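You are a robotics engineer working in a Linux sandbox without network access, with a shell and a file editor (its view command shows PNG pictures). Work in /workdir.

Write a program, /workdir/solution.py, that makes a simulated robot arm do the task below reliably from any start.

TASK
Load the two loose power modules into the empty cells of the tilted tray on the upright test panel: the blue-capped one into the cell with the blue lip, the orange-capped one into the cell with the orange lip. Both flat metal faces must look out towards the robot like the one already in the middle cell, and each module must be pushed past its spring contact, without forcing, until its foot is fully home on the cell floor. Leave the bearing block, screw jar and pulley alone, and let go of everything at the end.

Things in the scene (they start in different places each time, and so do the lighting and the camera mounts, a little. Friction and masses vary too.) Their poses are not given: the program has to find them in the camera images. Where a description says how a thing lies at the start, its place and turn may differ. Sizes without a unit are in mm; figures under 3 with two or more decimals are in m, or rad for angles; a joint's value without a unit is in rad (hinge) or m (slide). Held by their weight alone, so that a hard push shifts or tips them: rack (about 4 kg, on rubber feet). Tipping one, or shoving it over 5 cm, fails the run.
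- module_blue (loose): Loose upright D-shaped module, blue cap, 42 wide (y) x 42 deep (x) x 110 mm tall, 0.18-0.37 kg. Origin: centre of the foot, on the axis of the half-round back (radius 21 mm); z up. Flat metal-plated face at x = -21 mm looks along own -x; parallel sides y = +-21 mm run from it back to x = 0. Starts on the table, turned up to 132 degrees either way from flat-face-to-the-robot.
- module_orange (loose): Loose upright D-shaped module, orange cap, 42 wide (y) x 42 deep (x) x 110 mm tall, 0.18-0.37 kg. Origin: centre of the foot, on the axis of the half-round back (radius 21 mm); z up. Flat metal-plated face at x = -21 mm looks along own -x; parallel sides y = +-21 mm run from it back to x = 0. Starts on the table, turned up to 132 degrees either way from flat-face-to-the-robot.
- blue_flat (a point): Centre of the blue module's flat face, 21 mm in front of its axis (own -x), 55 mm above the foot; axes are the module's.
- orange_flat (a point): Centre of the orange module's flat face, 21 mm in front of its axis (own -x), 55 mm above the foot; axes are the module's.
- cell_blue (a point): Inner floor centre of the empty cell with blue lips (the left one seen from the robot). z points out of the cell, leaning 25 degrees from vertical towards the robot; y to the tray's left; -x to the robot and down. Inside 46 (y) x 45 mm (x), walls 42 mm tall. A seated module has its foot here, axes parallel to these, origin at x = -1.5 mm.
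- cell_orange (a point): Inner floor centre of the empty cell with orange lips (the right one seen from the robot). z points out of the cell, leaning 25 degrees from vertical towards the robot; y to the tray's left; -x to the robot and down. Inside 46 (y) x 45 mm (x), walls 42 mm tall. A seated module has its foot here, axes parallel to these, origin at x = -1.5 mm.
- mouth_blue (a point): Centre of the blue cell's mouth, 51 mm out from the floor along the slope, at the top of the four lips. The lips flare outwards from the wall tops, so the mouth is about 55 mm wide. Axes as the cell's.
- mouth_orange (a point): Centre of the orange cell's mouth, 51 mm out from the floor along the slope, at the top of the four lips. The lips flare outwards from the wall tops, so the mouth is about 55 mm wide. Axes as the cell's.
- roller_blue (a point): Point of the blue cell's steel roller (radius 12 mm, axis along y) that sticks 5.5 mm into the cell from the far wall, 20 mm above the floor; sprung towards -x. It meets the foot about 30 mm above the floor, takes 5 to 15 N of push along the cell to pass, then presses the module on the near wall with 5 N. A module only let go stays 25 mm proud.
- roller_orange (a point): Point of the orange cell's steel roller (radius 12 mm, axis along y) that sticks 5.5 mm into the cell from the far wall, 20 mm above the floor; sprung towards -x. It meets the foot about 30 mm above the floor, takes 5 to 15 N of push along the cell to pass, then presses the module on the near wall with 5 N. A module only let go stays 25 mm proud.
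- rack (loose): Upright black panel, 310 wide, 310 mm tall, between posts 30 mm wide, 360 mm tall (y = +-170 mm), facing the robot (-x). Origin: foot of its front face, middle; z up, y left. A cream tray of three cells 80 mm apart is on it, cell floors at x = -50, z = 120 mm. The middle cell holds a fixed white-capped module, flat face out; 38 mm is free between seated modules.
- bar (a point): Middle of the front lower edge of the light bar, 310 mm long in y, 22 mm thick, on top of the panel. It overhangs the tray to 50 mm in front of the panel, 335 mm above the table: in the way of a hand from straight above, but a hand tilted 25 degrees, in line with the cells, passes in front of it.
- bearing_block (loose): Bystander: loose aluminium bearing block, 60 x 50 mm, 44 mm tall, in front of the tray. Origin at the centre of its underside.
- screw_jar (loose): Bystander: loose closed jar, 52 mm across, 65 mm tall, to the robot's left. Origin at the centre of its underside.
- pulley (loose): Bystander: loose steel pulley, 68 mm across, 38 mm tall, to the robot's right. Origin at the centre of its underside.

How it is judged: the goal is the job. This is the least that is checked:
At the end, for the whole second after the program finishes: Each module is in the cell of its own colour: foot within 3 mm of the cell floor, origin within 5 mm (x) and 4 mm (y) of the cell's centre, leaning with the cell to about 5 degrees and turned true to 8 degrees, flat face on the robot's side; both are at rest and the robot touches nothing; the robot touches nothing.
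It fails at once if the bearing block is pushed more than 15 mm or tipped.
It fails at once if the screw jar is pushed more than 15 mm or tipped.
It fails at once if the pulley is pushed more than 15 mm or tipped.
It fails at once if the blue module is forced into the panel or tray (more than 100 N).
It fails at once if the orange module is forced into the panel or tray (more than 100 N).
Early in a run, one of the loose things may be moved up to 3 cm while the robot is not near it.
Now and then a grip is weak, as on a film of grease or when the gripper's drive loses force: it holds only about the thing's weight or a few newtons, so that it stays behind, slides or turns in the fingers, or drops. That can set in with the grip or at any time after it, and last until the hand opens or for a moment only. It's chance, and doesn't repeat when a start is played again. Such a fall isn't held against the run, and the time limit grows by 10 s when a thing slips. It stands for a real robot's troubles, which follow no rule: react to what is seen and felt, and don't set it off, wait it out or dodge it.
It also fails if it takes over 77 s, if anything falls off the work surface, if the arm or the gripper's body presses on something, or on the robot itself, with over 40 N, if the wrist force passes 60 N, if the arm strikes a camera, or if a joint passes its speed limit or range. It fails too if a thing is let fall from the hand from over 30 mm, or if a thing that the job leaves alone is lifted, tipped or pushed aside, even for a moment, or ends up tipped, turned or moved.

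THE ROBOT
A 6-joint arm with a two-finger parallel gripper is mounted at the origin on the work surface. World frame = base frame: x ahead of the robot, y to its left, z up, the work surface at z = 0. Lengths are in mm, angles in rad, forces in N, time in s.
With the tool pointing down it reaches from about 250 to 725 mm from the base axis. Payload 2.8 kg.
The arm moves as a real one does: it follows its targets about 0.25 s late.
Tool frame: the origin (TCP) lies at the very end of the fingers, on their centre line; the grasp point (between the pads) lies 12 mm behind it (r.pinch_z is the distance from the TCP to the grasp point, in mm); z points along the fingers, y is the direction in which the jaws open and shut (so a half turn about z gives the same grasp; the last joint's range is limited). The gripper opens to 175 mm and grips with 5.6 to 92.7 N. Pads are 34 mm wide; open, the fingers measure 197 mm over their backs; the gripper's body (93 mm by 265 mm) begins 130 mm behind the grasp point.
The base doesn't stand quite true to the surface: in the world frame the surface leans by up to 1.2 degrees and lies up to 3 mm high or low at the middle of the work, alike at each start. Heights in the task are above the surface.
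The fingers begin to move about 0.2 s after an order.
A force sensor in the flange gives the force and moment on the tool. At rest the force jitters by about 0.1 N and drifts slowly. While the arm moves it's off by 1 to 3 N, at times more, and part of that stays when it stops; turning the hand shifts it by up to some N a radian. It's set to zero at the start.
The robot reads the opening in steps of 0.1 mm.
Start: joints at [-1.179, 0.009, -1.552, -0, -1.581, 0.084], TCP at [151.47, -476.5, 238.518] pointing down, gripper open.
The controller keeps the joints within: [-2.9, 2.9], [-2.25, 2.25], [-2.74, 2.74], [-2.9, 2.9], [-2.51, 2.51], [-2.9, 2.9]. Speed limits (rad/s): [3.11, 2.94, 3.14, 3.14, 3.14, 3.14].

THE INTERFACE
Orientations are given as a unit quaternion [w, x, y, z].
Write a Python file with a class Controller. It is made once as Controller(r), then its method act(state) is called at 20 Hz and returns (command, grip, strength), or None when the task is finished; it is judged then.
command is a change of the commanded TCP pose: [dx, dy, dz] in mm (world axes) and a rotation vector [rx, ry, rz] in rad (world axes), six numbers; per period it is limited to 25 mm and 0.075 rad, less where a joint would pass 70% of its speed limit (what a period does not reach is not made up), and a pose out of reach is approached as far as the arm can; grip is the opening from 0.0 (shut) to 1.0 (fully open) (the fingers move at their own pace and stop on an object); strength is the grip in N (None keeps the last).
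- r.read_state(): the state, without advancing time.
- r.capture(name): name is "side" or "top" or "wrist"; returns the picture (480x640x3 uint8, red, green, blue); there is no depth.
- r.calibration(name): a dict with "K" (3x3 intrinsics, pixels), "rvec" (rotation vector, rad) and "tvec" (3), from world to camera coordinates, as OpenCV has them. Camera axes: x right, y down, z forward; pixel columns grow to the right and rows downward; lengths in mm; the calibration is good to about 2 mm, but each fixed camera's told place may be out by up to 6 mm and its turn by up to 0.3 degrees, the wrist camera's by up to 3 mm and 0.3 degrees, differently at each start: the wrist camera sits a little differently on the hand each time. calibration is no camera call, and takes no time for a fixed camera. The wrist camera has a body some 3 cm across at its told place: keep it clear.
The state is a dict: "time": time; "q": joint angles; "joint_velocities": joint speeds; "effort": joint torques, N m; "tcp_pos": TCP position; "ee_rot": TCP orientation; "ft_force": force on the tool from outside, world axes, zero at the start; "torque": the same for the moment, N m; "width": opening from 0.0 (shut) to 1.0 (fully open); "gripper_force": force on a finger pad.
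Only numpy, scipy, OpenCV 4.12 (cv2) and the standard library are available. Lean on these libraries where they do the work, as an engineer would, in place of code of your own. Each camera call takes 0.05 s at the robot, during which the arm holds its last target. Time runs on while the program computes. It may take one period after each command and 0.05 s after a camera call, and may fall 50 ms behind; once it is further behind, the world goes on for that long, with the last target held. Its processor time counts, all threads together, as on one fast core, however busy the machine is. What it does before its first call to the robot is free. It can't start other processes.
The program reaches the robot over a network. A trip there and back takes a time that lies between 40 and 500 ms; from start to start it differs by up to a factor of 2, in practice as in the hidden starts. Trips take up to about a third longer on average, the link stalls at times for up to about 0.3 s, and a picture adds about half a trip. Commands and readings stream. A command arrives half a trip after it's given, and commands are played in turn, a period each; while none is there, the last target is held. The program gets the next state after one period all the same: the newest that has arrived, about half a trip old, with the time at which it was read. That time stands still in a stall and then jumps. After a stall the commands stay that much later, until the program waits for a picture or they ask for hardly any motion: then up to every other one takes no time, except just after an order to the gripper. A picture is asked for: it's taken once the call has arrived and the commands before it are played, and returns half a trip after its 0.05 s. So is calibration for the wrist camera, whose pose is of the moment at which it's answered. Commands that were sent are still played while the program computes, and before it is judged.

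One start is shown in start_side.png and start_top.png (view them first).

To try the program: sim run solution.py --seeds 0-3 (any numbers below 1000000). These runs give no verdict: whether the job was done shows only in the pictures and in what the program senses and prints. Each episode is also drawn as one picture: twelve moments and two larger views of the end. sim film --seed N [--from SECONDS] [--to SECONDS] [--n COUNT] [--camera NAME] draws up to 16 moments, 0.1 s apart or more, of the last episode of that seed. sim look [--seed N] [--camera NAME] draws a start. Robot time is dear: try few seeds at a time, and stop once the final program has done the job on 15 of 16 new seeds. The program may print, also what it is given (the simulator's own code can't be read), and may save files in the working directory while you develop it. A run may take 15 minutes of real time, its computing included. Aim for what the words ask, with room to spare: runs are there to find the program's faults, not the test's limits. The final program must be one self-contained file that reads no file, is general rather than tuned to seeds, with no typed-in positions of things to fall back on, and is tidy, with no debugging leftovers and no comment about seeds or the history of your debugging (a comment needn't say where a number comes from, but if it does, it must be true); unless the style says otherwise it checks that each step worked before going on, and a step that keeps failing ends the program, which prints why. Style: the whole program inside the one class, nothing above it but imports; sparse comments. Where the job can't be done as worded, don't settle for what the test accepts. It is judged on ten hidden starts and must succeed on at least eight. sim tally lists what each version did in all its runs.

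View /workdir/start_side.png

View /workdir/start_top.png

```bash
cd /workdir; ls -la; sim --help; sim run --help; sim look --help; sim film --help; python3 -V; nproc
```

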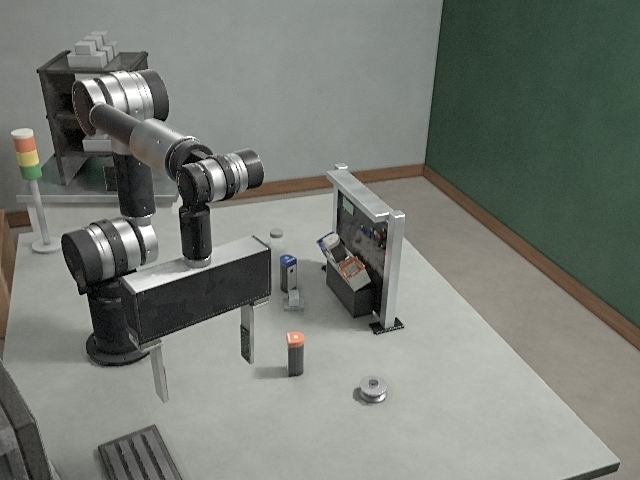

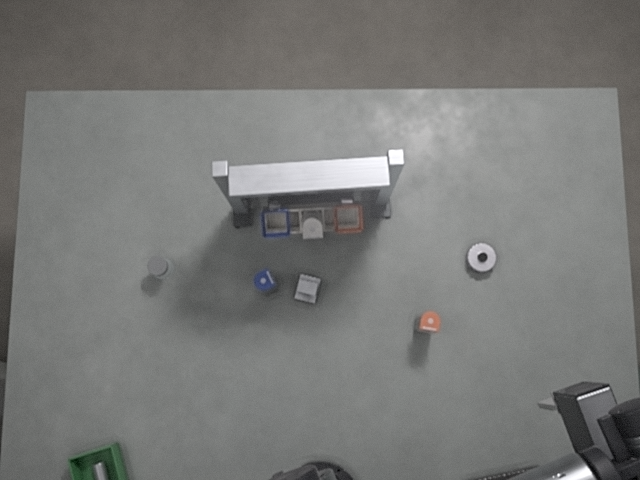

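```text
total 784
drwxr-xr-x  3 agent agent   4096 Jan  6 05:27 .
drwxr-xr-x 23 root  root    4096 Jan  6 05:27 ..
drwxr-xr-x  2 agent agent   4096 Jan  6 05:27 pics
-rw-r--r--  1 agent agent 414153 Jan  1  1970 start_side.png
-rw-r--r--  1 agent agent 370537 Jan  1  1970 start_top.png
usage: sim [-h] {run,look,film,tally} ...

positional arguments:
  {run,look,film,tally}

options:
  -h, --help            show this help message and exit
usage: sim run [-h] [--seeds SEEDS] [--film] program

positional arguments:
  program

options:
  -h, --help     show this help message and exit
  --seeds SEEDS
  --film
usage: sim look [-h] [--seed SEED] [--camera CAMERA]

options:
  -h, --help       show this help message and exit
  --seed SEED
  --camera CAMERA
usage: sim film [-h] [--seed SEED] [--from START] [--to STOP] [--n N]
                [--camera CAMERA]

options:
  -h, --help       show this help message and exit
  --seed SEED
  --from START
  --to STOP
  --n N
  --camera CAMERA
Python 3.13.15
4
```

```bash
cd /workdir; for s in 0 1 2 3 4 5; do sim look --seed $s --camera top; done; sim look --seed 0 --camera wrist; sim look --seed 0; ls pics; python3 -c "import cv2,scipy,numpy;print(cv2.__version__,scipy.__version__,numpy.__version__)"; pip list 2>/dev/null
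```

```text
picture: /workdir/pics/look_1.png
picture: /workdir/pics/look_2.png
picture: /workdir/pics/look_3.png
picture: /workdir/pics/look_4.png
picture: /workdir/pics/look_5.png
picture: /workdir/pics/look_6.png
picture: /workdir/pics/look_7.png
picture: /workdir/pics/look_8.png
look_1.png
look_2.png
look_3.png
look_4.png
look_5.png
look_6.png
look_7.png
look_8.png
4.12.0 1.16.1 2.3.5
```

```bash
cd /workdir; python3 -c "
import cv2,numpy as np
im=[cv2.imread(f'pics/look_{i}.png') for i in range(1,9)]
print([i.shape for i in im])
cv2.imwrite('m.png',np.vstack([np.hstack(im[0:3]),np.hstack(im[3:6])]))"
```

View /workdir/m.png

View /workdir/pics/look_7.png

```text
[(480, 640, 3), (480, 640, 3), (480, 640, 3), (480, 640, 3), (480, 640, 3), (480, 640, 3), (480, 640, 3), (480, 640, 3)]
```

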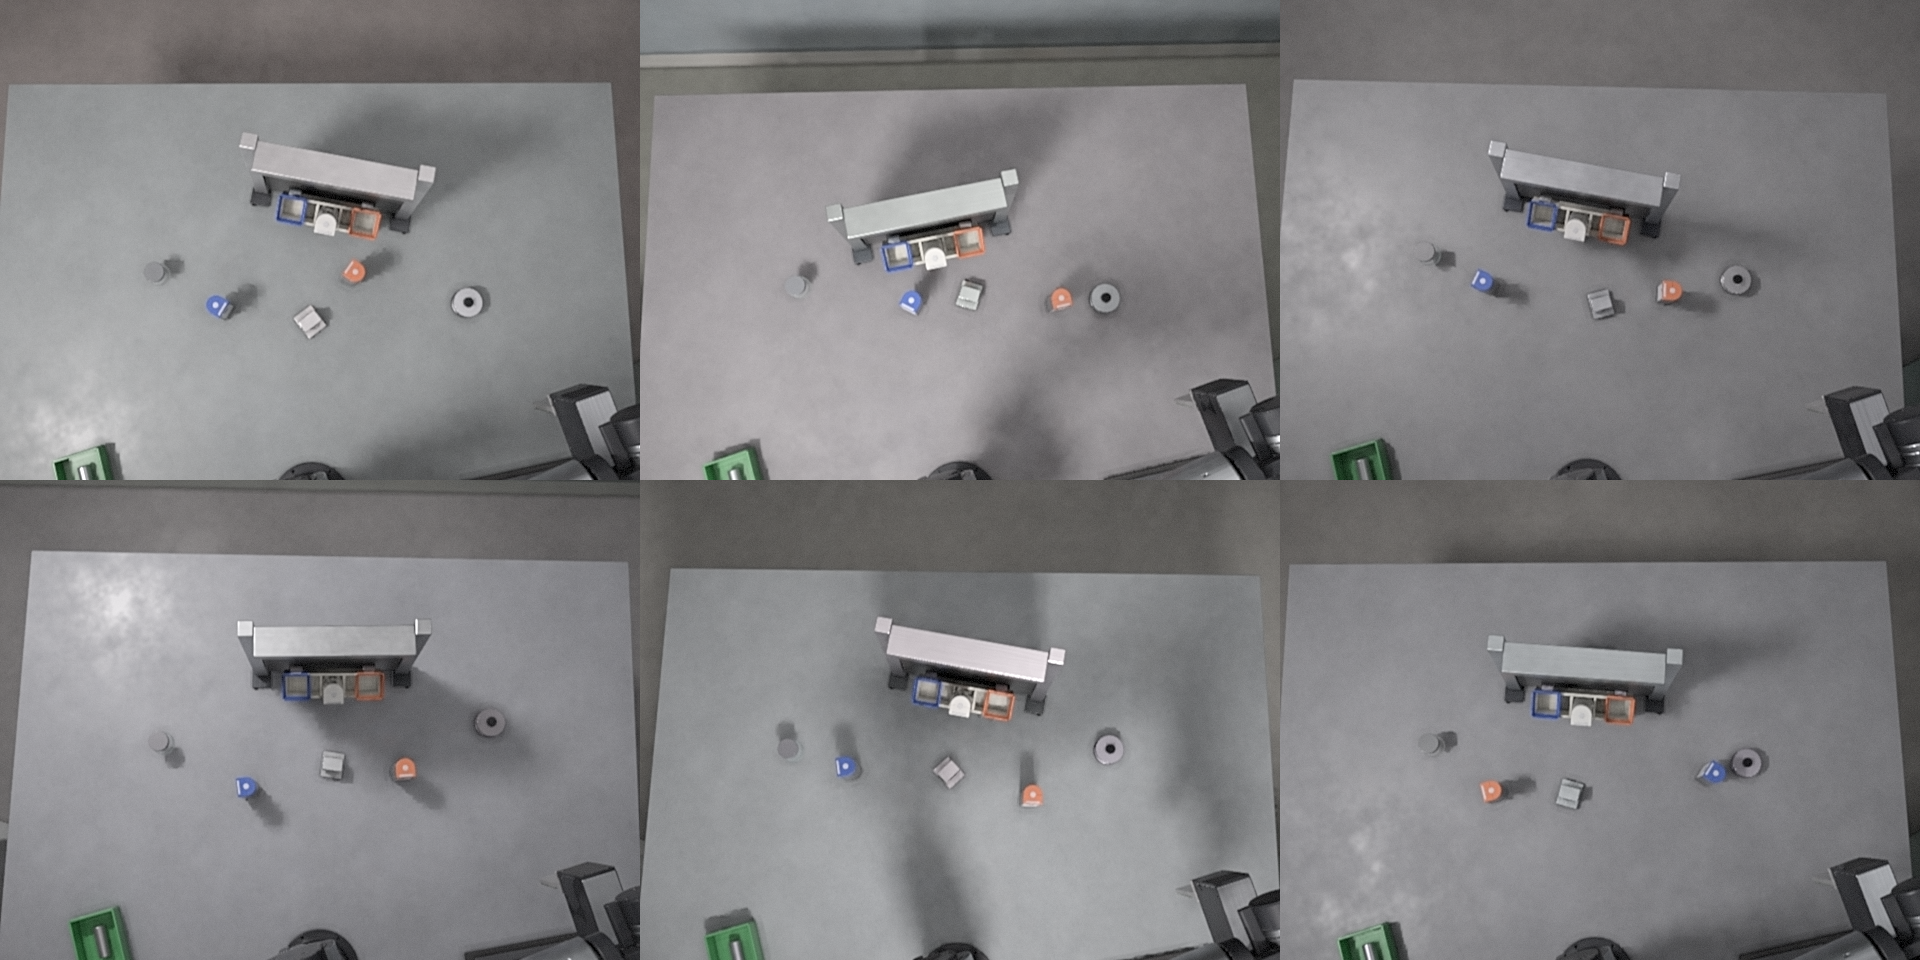

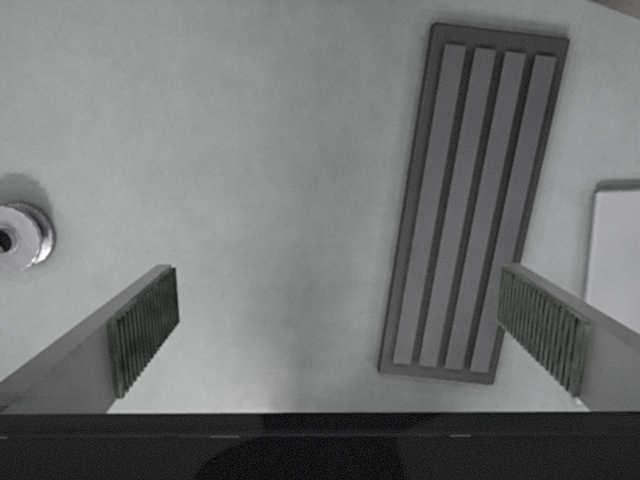

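```bash
cd /workdir; mkdir -p d; cat > probe.py <<'E'
import numpy as np, cv2, pickle, time
from scipy.spatial.transform import Rotation as R
class Controller:
    def __init__(s,r):
        s.r=r; s.log=[]; s.shots=[]; s.g=s.run()
    def act(s,st):
        s.st=st; s.log.append(dict(st)); 
        try: return next(s.g)
        except StopIteration:
            pickle.dump((s.log,s.shots),open('d/probe.pk','wb')); return None
    def shot(s,n):
        t=s.r.read_state()['time']
        im=s.r.capture(n); t1=s.r.read_state()['time']; c=s.r.calibration(n); st=s.r.read_state()
        print(n,t,t1,st['time'])
        cv2.imwrite(f'd/p{len(s.shots)}.png',im[...,::-1]); s.shots.append((n,im,c,st))
    def go(s,p,rot,g=1.0,v=15):
        p=np.array(p,float)
        d=p-s.p; w=(rot*s.R.inv()).as_rotvec()
        n=int(max(np.linalg.norm(d)/v,np.linalg.norm(w)/.05,1))+1
        for i in range(n): yield np.r_[d/n,w/n],g,20
        s.p=p;s.R=rot
        for i in range(16): yield np.zeros(6),g,20
        print('err',np.array(s.st['tcp_pos'])-p,np.round(s.st['q'],2),s.st['ft_force'])
    def run(s):
        print(s.st, s.r.pinch_z,[a for a in dir(s.r) if a[0]!='_'])
        s.p=np.array(s.st['tcp_pos']); s.R=R.from_quat(s.st['ee_rot'],scalar_first=True)
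        print(s.R.as_matrix())
        for n in ('top','side','wrist'):
            s.shot(n); c=s.shots[-1][2]; print(c)
            Rc=R.from_rotvec(np.ravel(c['rvec'])); pc=-Rc.inv().apply(np.ravel(c['tvec'])); print('pos',pc)
        print('cam in tool',s.R.inv().apply(pc-s.p),(s.R.inv()*Rc.inv()).as_matrix())
        R0=s.R
        yaw=np.arctan2(*R0.as_matrix()[1::-1,0]); print('yaw',yaw)
        R1=R.from_euler('z',np.pi/2)*R0
        yield from s.go([330,-250,260],R.from_euler('z',0.8)*R0)
        s.shot('wrist')
        yield from s.go([350,0,260],R1)
        s.shot('wrist');s.shot('side')
        yield from s.go([400,0,260],R.from_euler('y',-.436)*R1,.4)
        s.shot('wrist');s.shot('side')
        yield from s.go([350,150,220],R.from_euler('xz',[.2,.5])*R1,.0)
        s.shot('wrist')
E
sim run probe.py --seeds 0
```

```text
seed 0: ran (8.87 s)
  peaks (forces smoothed over 0.04 s; joint_speed as a share of its limit): {'wrist_N': 2.37, 'joint_speed': 0.3}
  printed:
    {'time': 0.0, 'q': array([-1.17941137e+00,  8.92692670e-03, -1.55232841e+00,  1.08587645e-04,
           -1.58089513e+00,  8.35811278e-02]), 'joint_velocities': array([ 0.00135564, -0.00057756, -0.00107115, -0.00094834, -0.00239866,
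            0.00030504]), 'effort': array([ 2.82895360e-01, -2.61965450e+01,  3.13867171e+01, -1.15050418e+00,
           -3.69871299e-02,  3.56016417e-03]), 'tcp_pos': array([ 151.47787653, -476.41926372,  238.23607372]), 'ee_rot': array([-1.91629411e-04,  8.07145379e-01, -5.90352654e-01, -2.09798842e-04]), 'ft_force': array([0., 0., 0.]), 'torque': array([-7.29587971e-05, -1.02655358e-03,  6.20972939e-04]), 'gripper_force': 0.0, 'width': 0.9999428375443008} 11.5 ['Unreachable', 'calibration', 'capture', 'pinch_z', 'read_state']
    [[ 3.02967400e-01 -9.53000914e-01 -1.12418469e-04]
     [-9.53000753e-01 -3.02967415e-01  5.57056193e-04]
     [-5.64934194e-04 -6.16349815e-05 -9.99999839e-01]]
    top 0.0 0.1 0.1
    {'K': array([[655.80337988,   0.        , 314.5750273 ],
           [  0.        , 655.80337988, 249.98732104],
           [  0.        ,   0.        ,   1.        ]]), 'rvec': array([ 2.14301185, -2.15710506,  0.16905539]), 'tvec': array([  -3.9005225 ,  576.4453819 , 1479.98601921])}
    pos [ 354.13016461    8.82574325 1548.2819647 ]
    side 0.1 0.2083 0.2083
    {'K': array([[618.59835995,   0.        , 318.49842714],
           [  0.        , 618.59835995, 251.8527791 ],
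           [  0.        ,   0.        ,   1.        ]]), 'rvec': array([ 2.07592617, -0.35352258,  0.20922793]), 'tvec': array([-524.50619897,  263.40640533, 1663.5253266 ])}
    pos [   55.15308503 -1402.81293994  1068.11993338]
    wrist 0.2083 0.3583 0.4
    {'K': array([[463.27560498,   0.        , 317.95213814],
           [  0.        , 463.27560498, 244.70793506],
           [  0.        ,   0.        ,   1.        ]]), 'rvec': array([-0.47217629,  3.05097519,  0.35077064]), 'tvec': array([ 11.78954594, 457.02119732, 600.12696993])}
    pos [ 186.68278008 -550.57964492  480.80281037]
    cam in tool [  81.20380299  -11.09707686 -242.61196666] [[-7.73158679e-04 -9.74053917e-01 -2.26314755e-01]
     [ 9.99999606e-01 -6.54529771e-04 -5.99214521e-04]
     [ 4.35537507e-04 -2.26315129e-01  9.74054040e-01]]
    yaw -1.2629914131834552
    err [-0.3689561  -0.81942673  0.27405354] [-0.55 -0.24 -1.73  0.   -1.64 -0.08] [-5.90260225 -1.04411758 -0.57982797]
    wrist 2.2 2.325 2.3667
    err [-0.04538174 -0.82717622  0.45898392] [ 0.12 -0.42 -1.88  0.   -1.69 -0.19] [-8.67340736 -5.50872877 -0.14707626]
    wrist 4.025 4.1333 4.1917
    side 4.1917 4.3 4.3
    err [-0.27663144 -0.16114833 -0.14109408] [ 0.18 -0.83 -2.2  -0.08 -1.35 -0.12] [-7.55973675 -5.61331907 -2.87888373]
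    wrist 5.5583 5.6667 5.7083
    side 5.7083 5.825 5.825
    err [ 0.24381114 -0.56451492  0.63981468] [ 0.3  -0.29 -1.86  0.2  -1.62 -0.5 ] [-7.85962286 -9.37760233  0.09757069]
    wrist 7.3833 7.5 7.55
seed 0 drawn, picture: /workdir/pics/film_1_0.png
1 run
```

```bash
cd /workdir; python3 -c "
import cv2,numpy as np
im=[cv2.imread(f'd/p{i}.png') for i in range(3,9)]
cv2.imwrite('m.png',np.vstack([np.hstack(im[0:3]),np.hstack(im[3:6])]))"
```

View /workdir/m.png

View /workdir/pics/film_1_0.png

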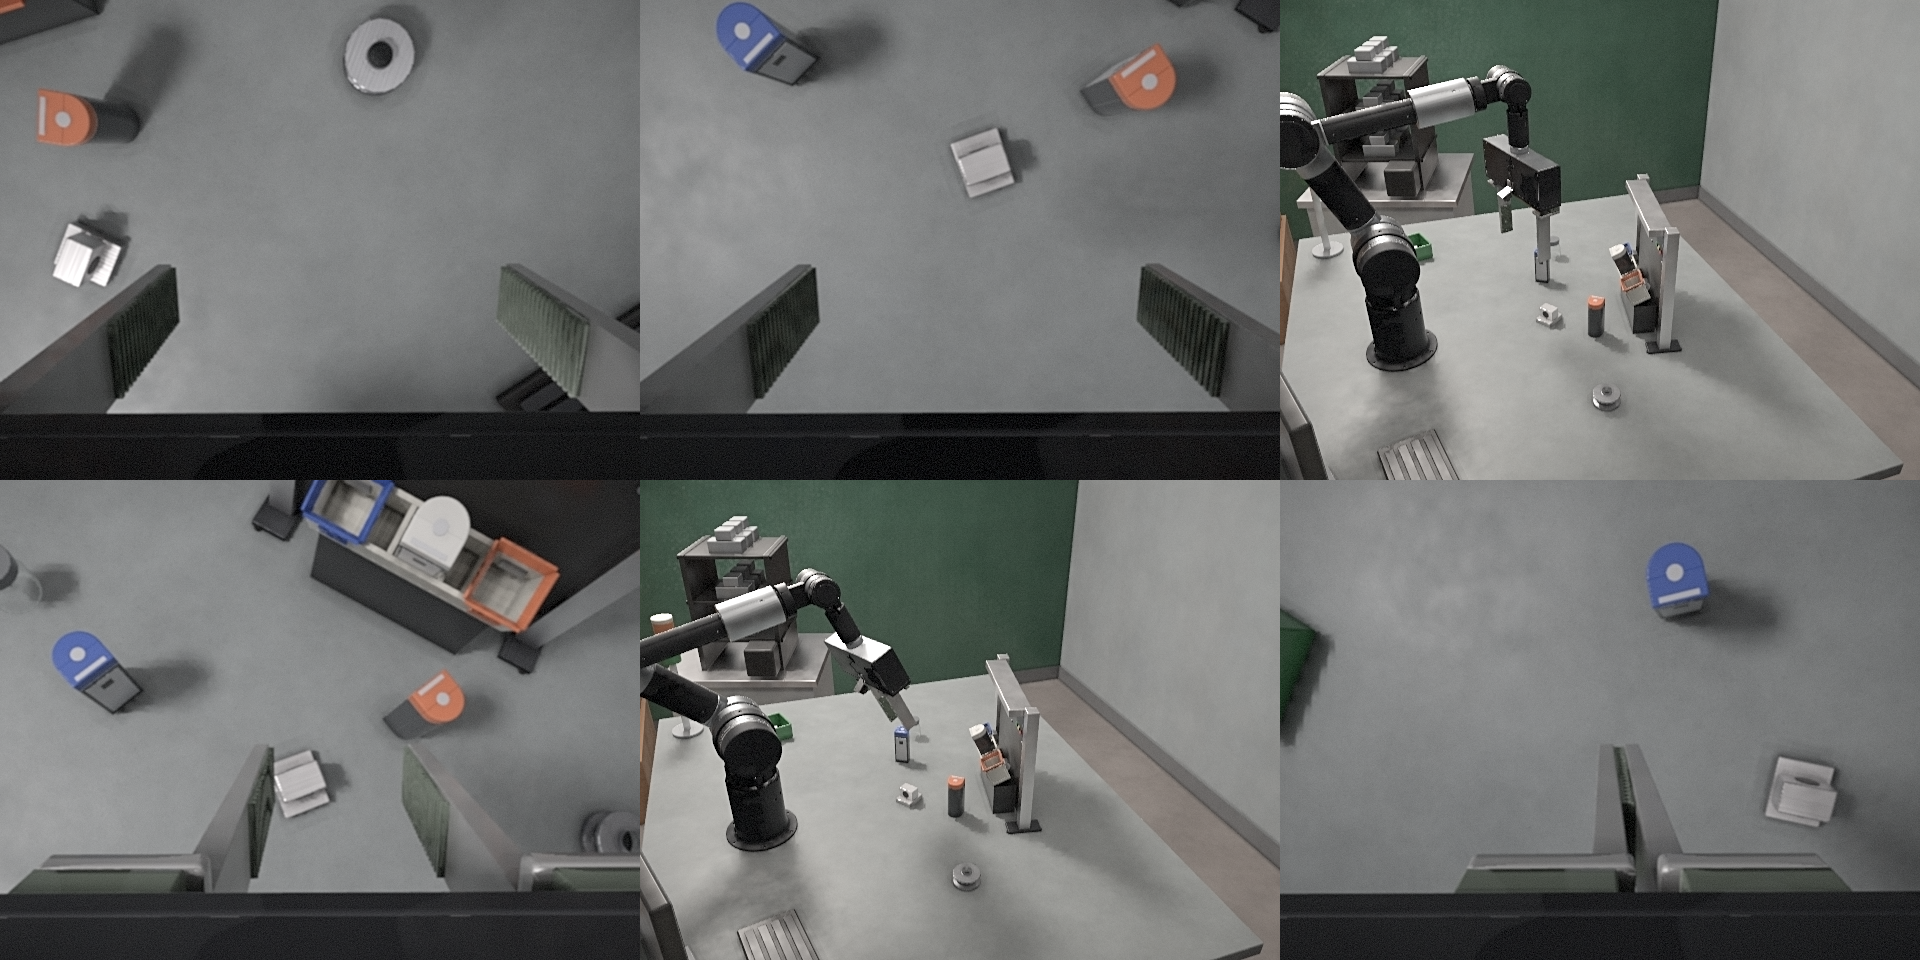

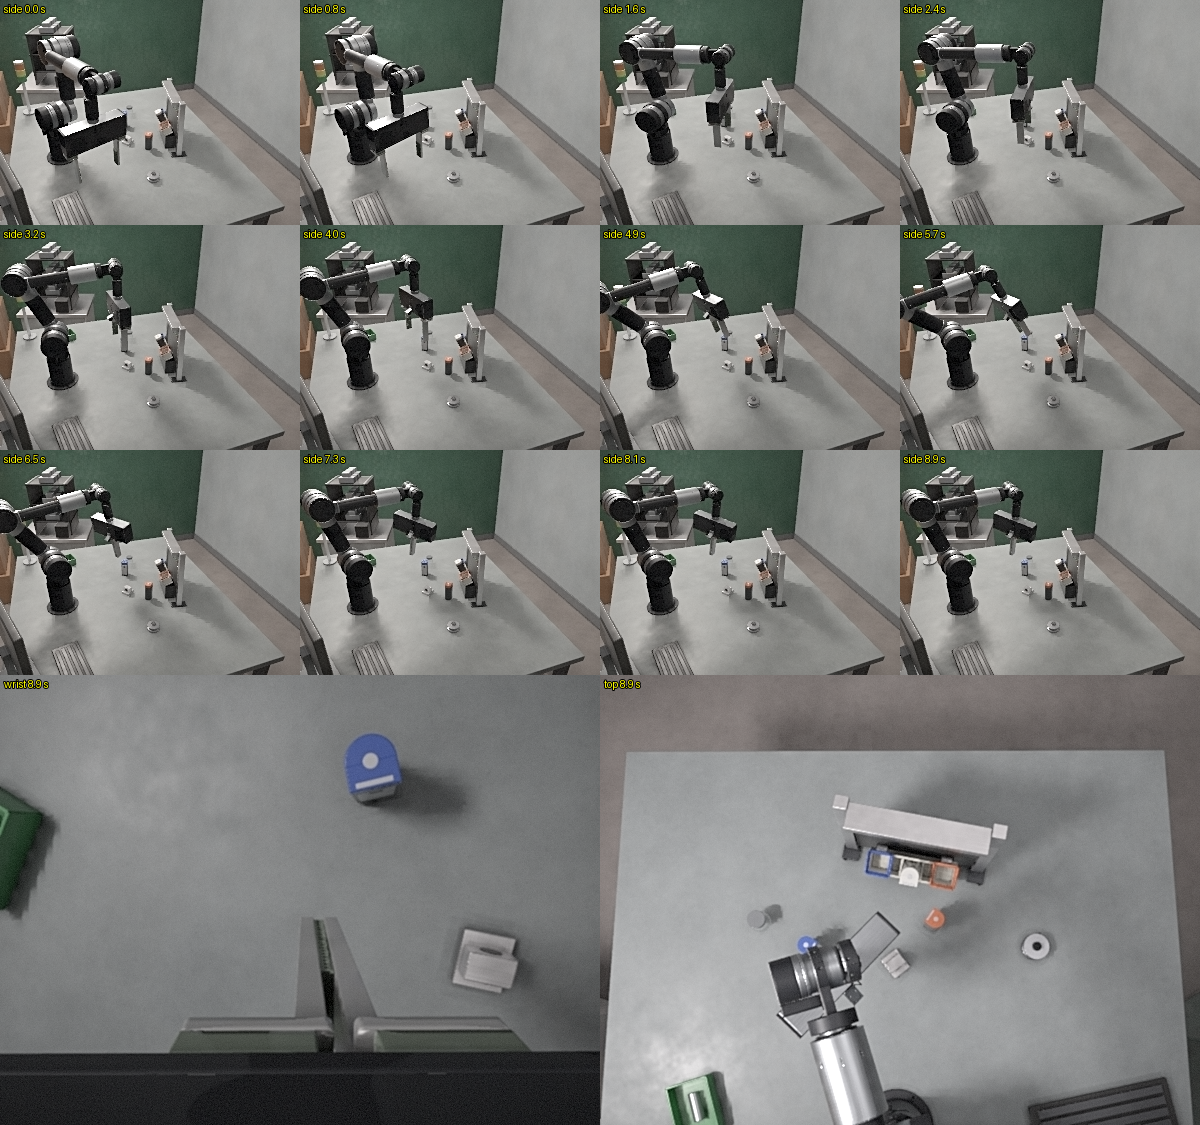

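```bash
cd /workdir; python3 -c "
import cv2,numpy as np
a=cv2.imread('d/p6.png');b=cv2.imread('d/p4.png');t=cv2.imread('d/p0.png');s=cv2.imread('d/p1.png')
z=lambda i,k:cv2.resize(i,None,fx=k,fy=k,interpolation=cv2.INTER_CUBIC)
cv2.imwrite('m.png',np.vstack([z(a[0:270,280:600],4),np.hstack([z(t[180:300,260:420],4),z(a[140:260,20:180],4)])]))"
cat > kin.py <<'E'
import pickle,numpy as np
from scipy.spatial.transform import Rotation as R
from scipy.optimize import least_squares
log,shots=pickle.load(open('d/probe.pk','rb'))
q=np.array([s['q'] for s in log]);P=np.array([s['tcp_pos'] for s in log]);Q=R.from_quat([s['ee_rot'] for s in log],scalar_first=True)
import itertools
for sg in itertools.product([1,-1],repeat=5):
    ax=np.array([[0,0,1],[0,sg[0],0],[0,sg[1],0],[0,0,sg[2]],[0,sg[3],0],[0,0,sg[4]]],float)
    Rs=[];c=R.identity(len(q))
    for i in range(6):
        c=c*R.from_rotvec(q[:,i:i+1]*ax[i]);Rs.append(c)
    d=c.inv()*Q; e=(d*d.mean().inv()).magnitude().max()
    if e<.02:
        print(sg,e,d.mean().as_matrix().round(3))
        M=[r.as_matrix() for r in Rs]
        A=np.concatenate([M[0],M[1][:,:,[0,2]],M[2][:,:,[0,2]],M[3][:,:,[1]],M[5][:,:,[2]]],2).reshape(-1,9)
        x=np.linalg.lstsq(A,P.ravel(),rcond=None)[0];print(x.round(1),np.abs(A@x-P.ravel()).max())
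for n,im,c,st in shots:
    if n=='wrist':
        Rc=R.from_rotvec(np.ravel(c['rvec'])); pc=-Rc.inv().apply(np.ravel(c['tvec']));T=R.from_quat(st['ee_rot'],scalar_first=True)
        print(T.inv().apply(pc-st['tcp_pos']).round(2),(T.inv()*Rc.inv()).as_rotvec().round(4))
for s in log[::4]: print(round(s['time'],2),s['tcp_pos'].round(1),s['ft_force'].round(1),round(s['width'],3),s['gripper_force'])
E
python3 kin.py
```

View /workdir/m.png

```text
(1, -1, 1, -1, 1) 8.413671487171548e-16 [[-1. -0. -0.]
 [ 0. -1. -0.]
 [-0. -0.  1.]]
[  0.    8.7 289.    0.  351.4  -0.  495.3 -50.4 406.9] 5.115907697472721e-13
[  81.19  -11.09 -242.55] [-0.1789 -0.1797  1.5641]
[  81.19  -11.09 -242.55] [-0.1789 -0.1797  1.5641]
[  81.19  -11.07 -242.55] [-0.1789 -0.1798  1.5641]
[  81.18  -11.09 -242.54] [-0.1789 -0.1797  1.5641]
[  81.17  -11.09 -242.57] [-0.1789 -0.1797  1.5641]
0.0 [ 151.5 -476.4  238.2] [0. 0. 0.] 1.0 0.0
0.6 [ 153.5 -474.9  238.9] [-2.5 -2.3 -0.2] 1.0 0.0
0.8 [ 177.  -446.9  241.8] [-2.3 -0.1 -1.1] 1.0 0.0
1.0 [ 210.1 -406.6  246.7] [-2.   0.1 -1.3] 1.0 0.0
1.19 [ 243.6 -364.9  250.8] [-2.7 -0.3 -0.4] 1.0 0.0
1.4 [ 280.8 -318.1  255.3] [-4.2  1.6 -0.9] 1.0 0.0
1.6 [ 314.6 -275.2  259.3] [-3.6  2.1  0.3] 1.0 0.0
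1.8 [ 327.5 -256.   260.6] [-5.4 -0.3 -0.3] 1.0 0.0
1.99 [ 329.1 -252.   260.3] [-5.2 -0.7 -0.3] 1.0 0.0
2.2 [ 329.6 -250.8  260.3] [-5.9 -1.  -0.6] 1.0 0.0
2.57 [ 330.2 -247.   259.9] [-5.6 -4.   0.3] 1.0 0.0
2.77 [ 333.9 -209.1  260.1] [-5.1 -1.7 -2.2] 1.0 0.0
2.98 [ 339.3 -155.   260.7] [-6.4 -3.2  0. ] 1.0 0.0
3.17 [344.2 -99.7 260.8] [-8.5 -3.9 -1.3] 1.0 0.0
3.38 [349.1 -39.7 260.8] [-8.7 -4.2 -0.9] 1.0 0.0
3.57 [350.   -9.2 260.5] [-8.4 -5.5 -0.2] 1.0 0.0
3.77 [350.   -2.3 260.5] [-8.4 -5.8 -0.2] 1.0 0.0
3.97 [350.   -1.  260.5] [-8.6 -5.8 -0.4] 1.0 0.0
4.46 [ 3.496e+02 -1.000e-01  2.601e+02] [-8.2 -5.8  0.1] 1.0 0.0
4.66 [ 3.597e+02 -2.000e-01  2.578e+02] [-7.9 -6.3 -0.9] 0.9 0.0
4.85 [377.5  -0.6 257.9] [-8.  -6.7 -2.2] 0.629 0.0
5.05 [391.5  -0.  259.2] [-8.3 -5.9 -3. ] 0.41 0.0
5.26 [397.8  -0.  259.6] [-7.6 -6.1 -2.8] 0.4 0.0
5.46 [ 3.994e+02 -2.000e-01  2.596e+02] [-8.  -5.9 -3. ] 0.4 0.0
5.93 [ 4.000e+02 -1.000e-01  2.602e+02] [-7.7 -5.4 -3.3] 0.4 0.0
6.12 [396.5  11.  257.8] [-8.3 -6.2 -2.4] 0.368 0.0
6.33 [386.3  43.2 248.5] [-9.4 -8.1 -0.7] 0.089 0.0
6.53 [374.6  79.4 238.5] [-9.5 -9.5 -1.4] 0.002 0.0
6.73 [361.3 120.4 227.4] [-8.5 -8.5  0.1] 0.002 0.0
6.93 [353.6 142.2 220.3] [-7.8 -8.1  0.3] 0.002 0.0
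7.13 [351.  147.9 220.8] [-8.6 -8.7  0.6] 0.002 0.0
7.33 [350.3 149.3 220.7] [-8.  -9.2 -0.2] 0.002 0.0
```

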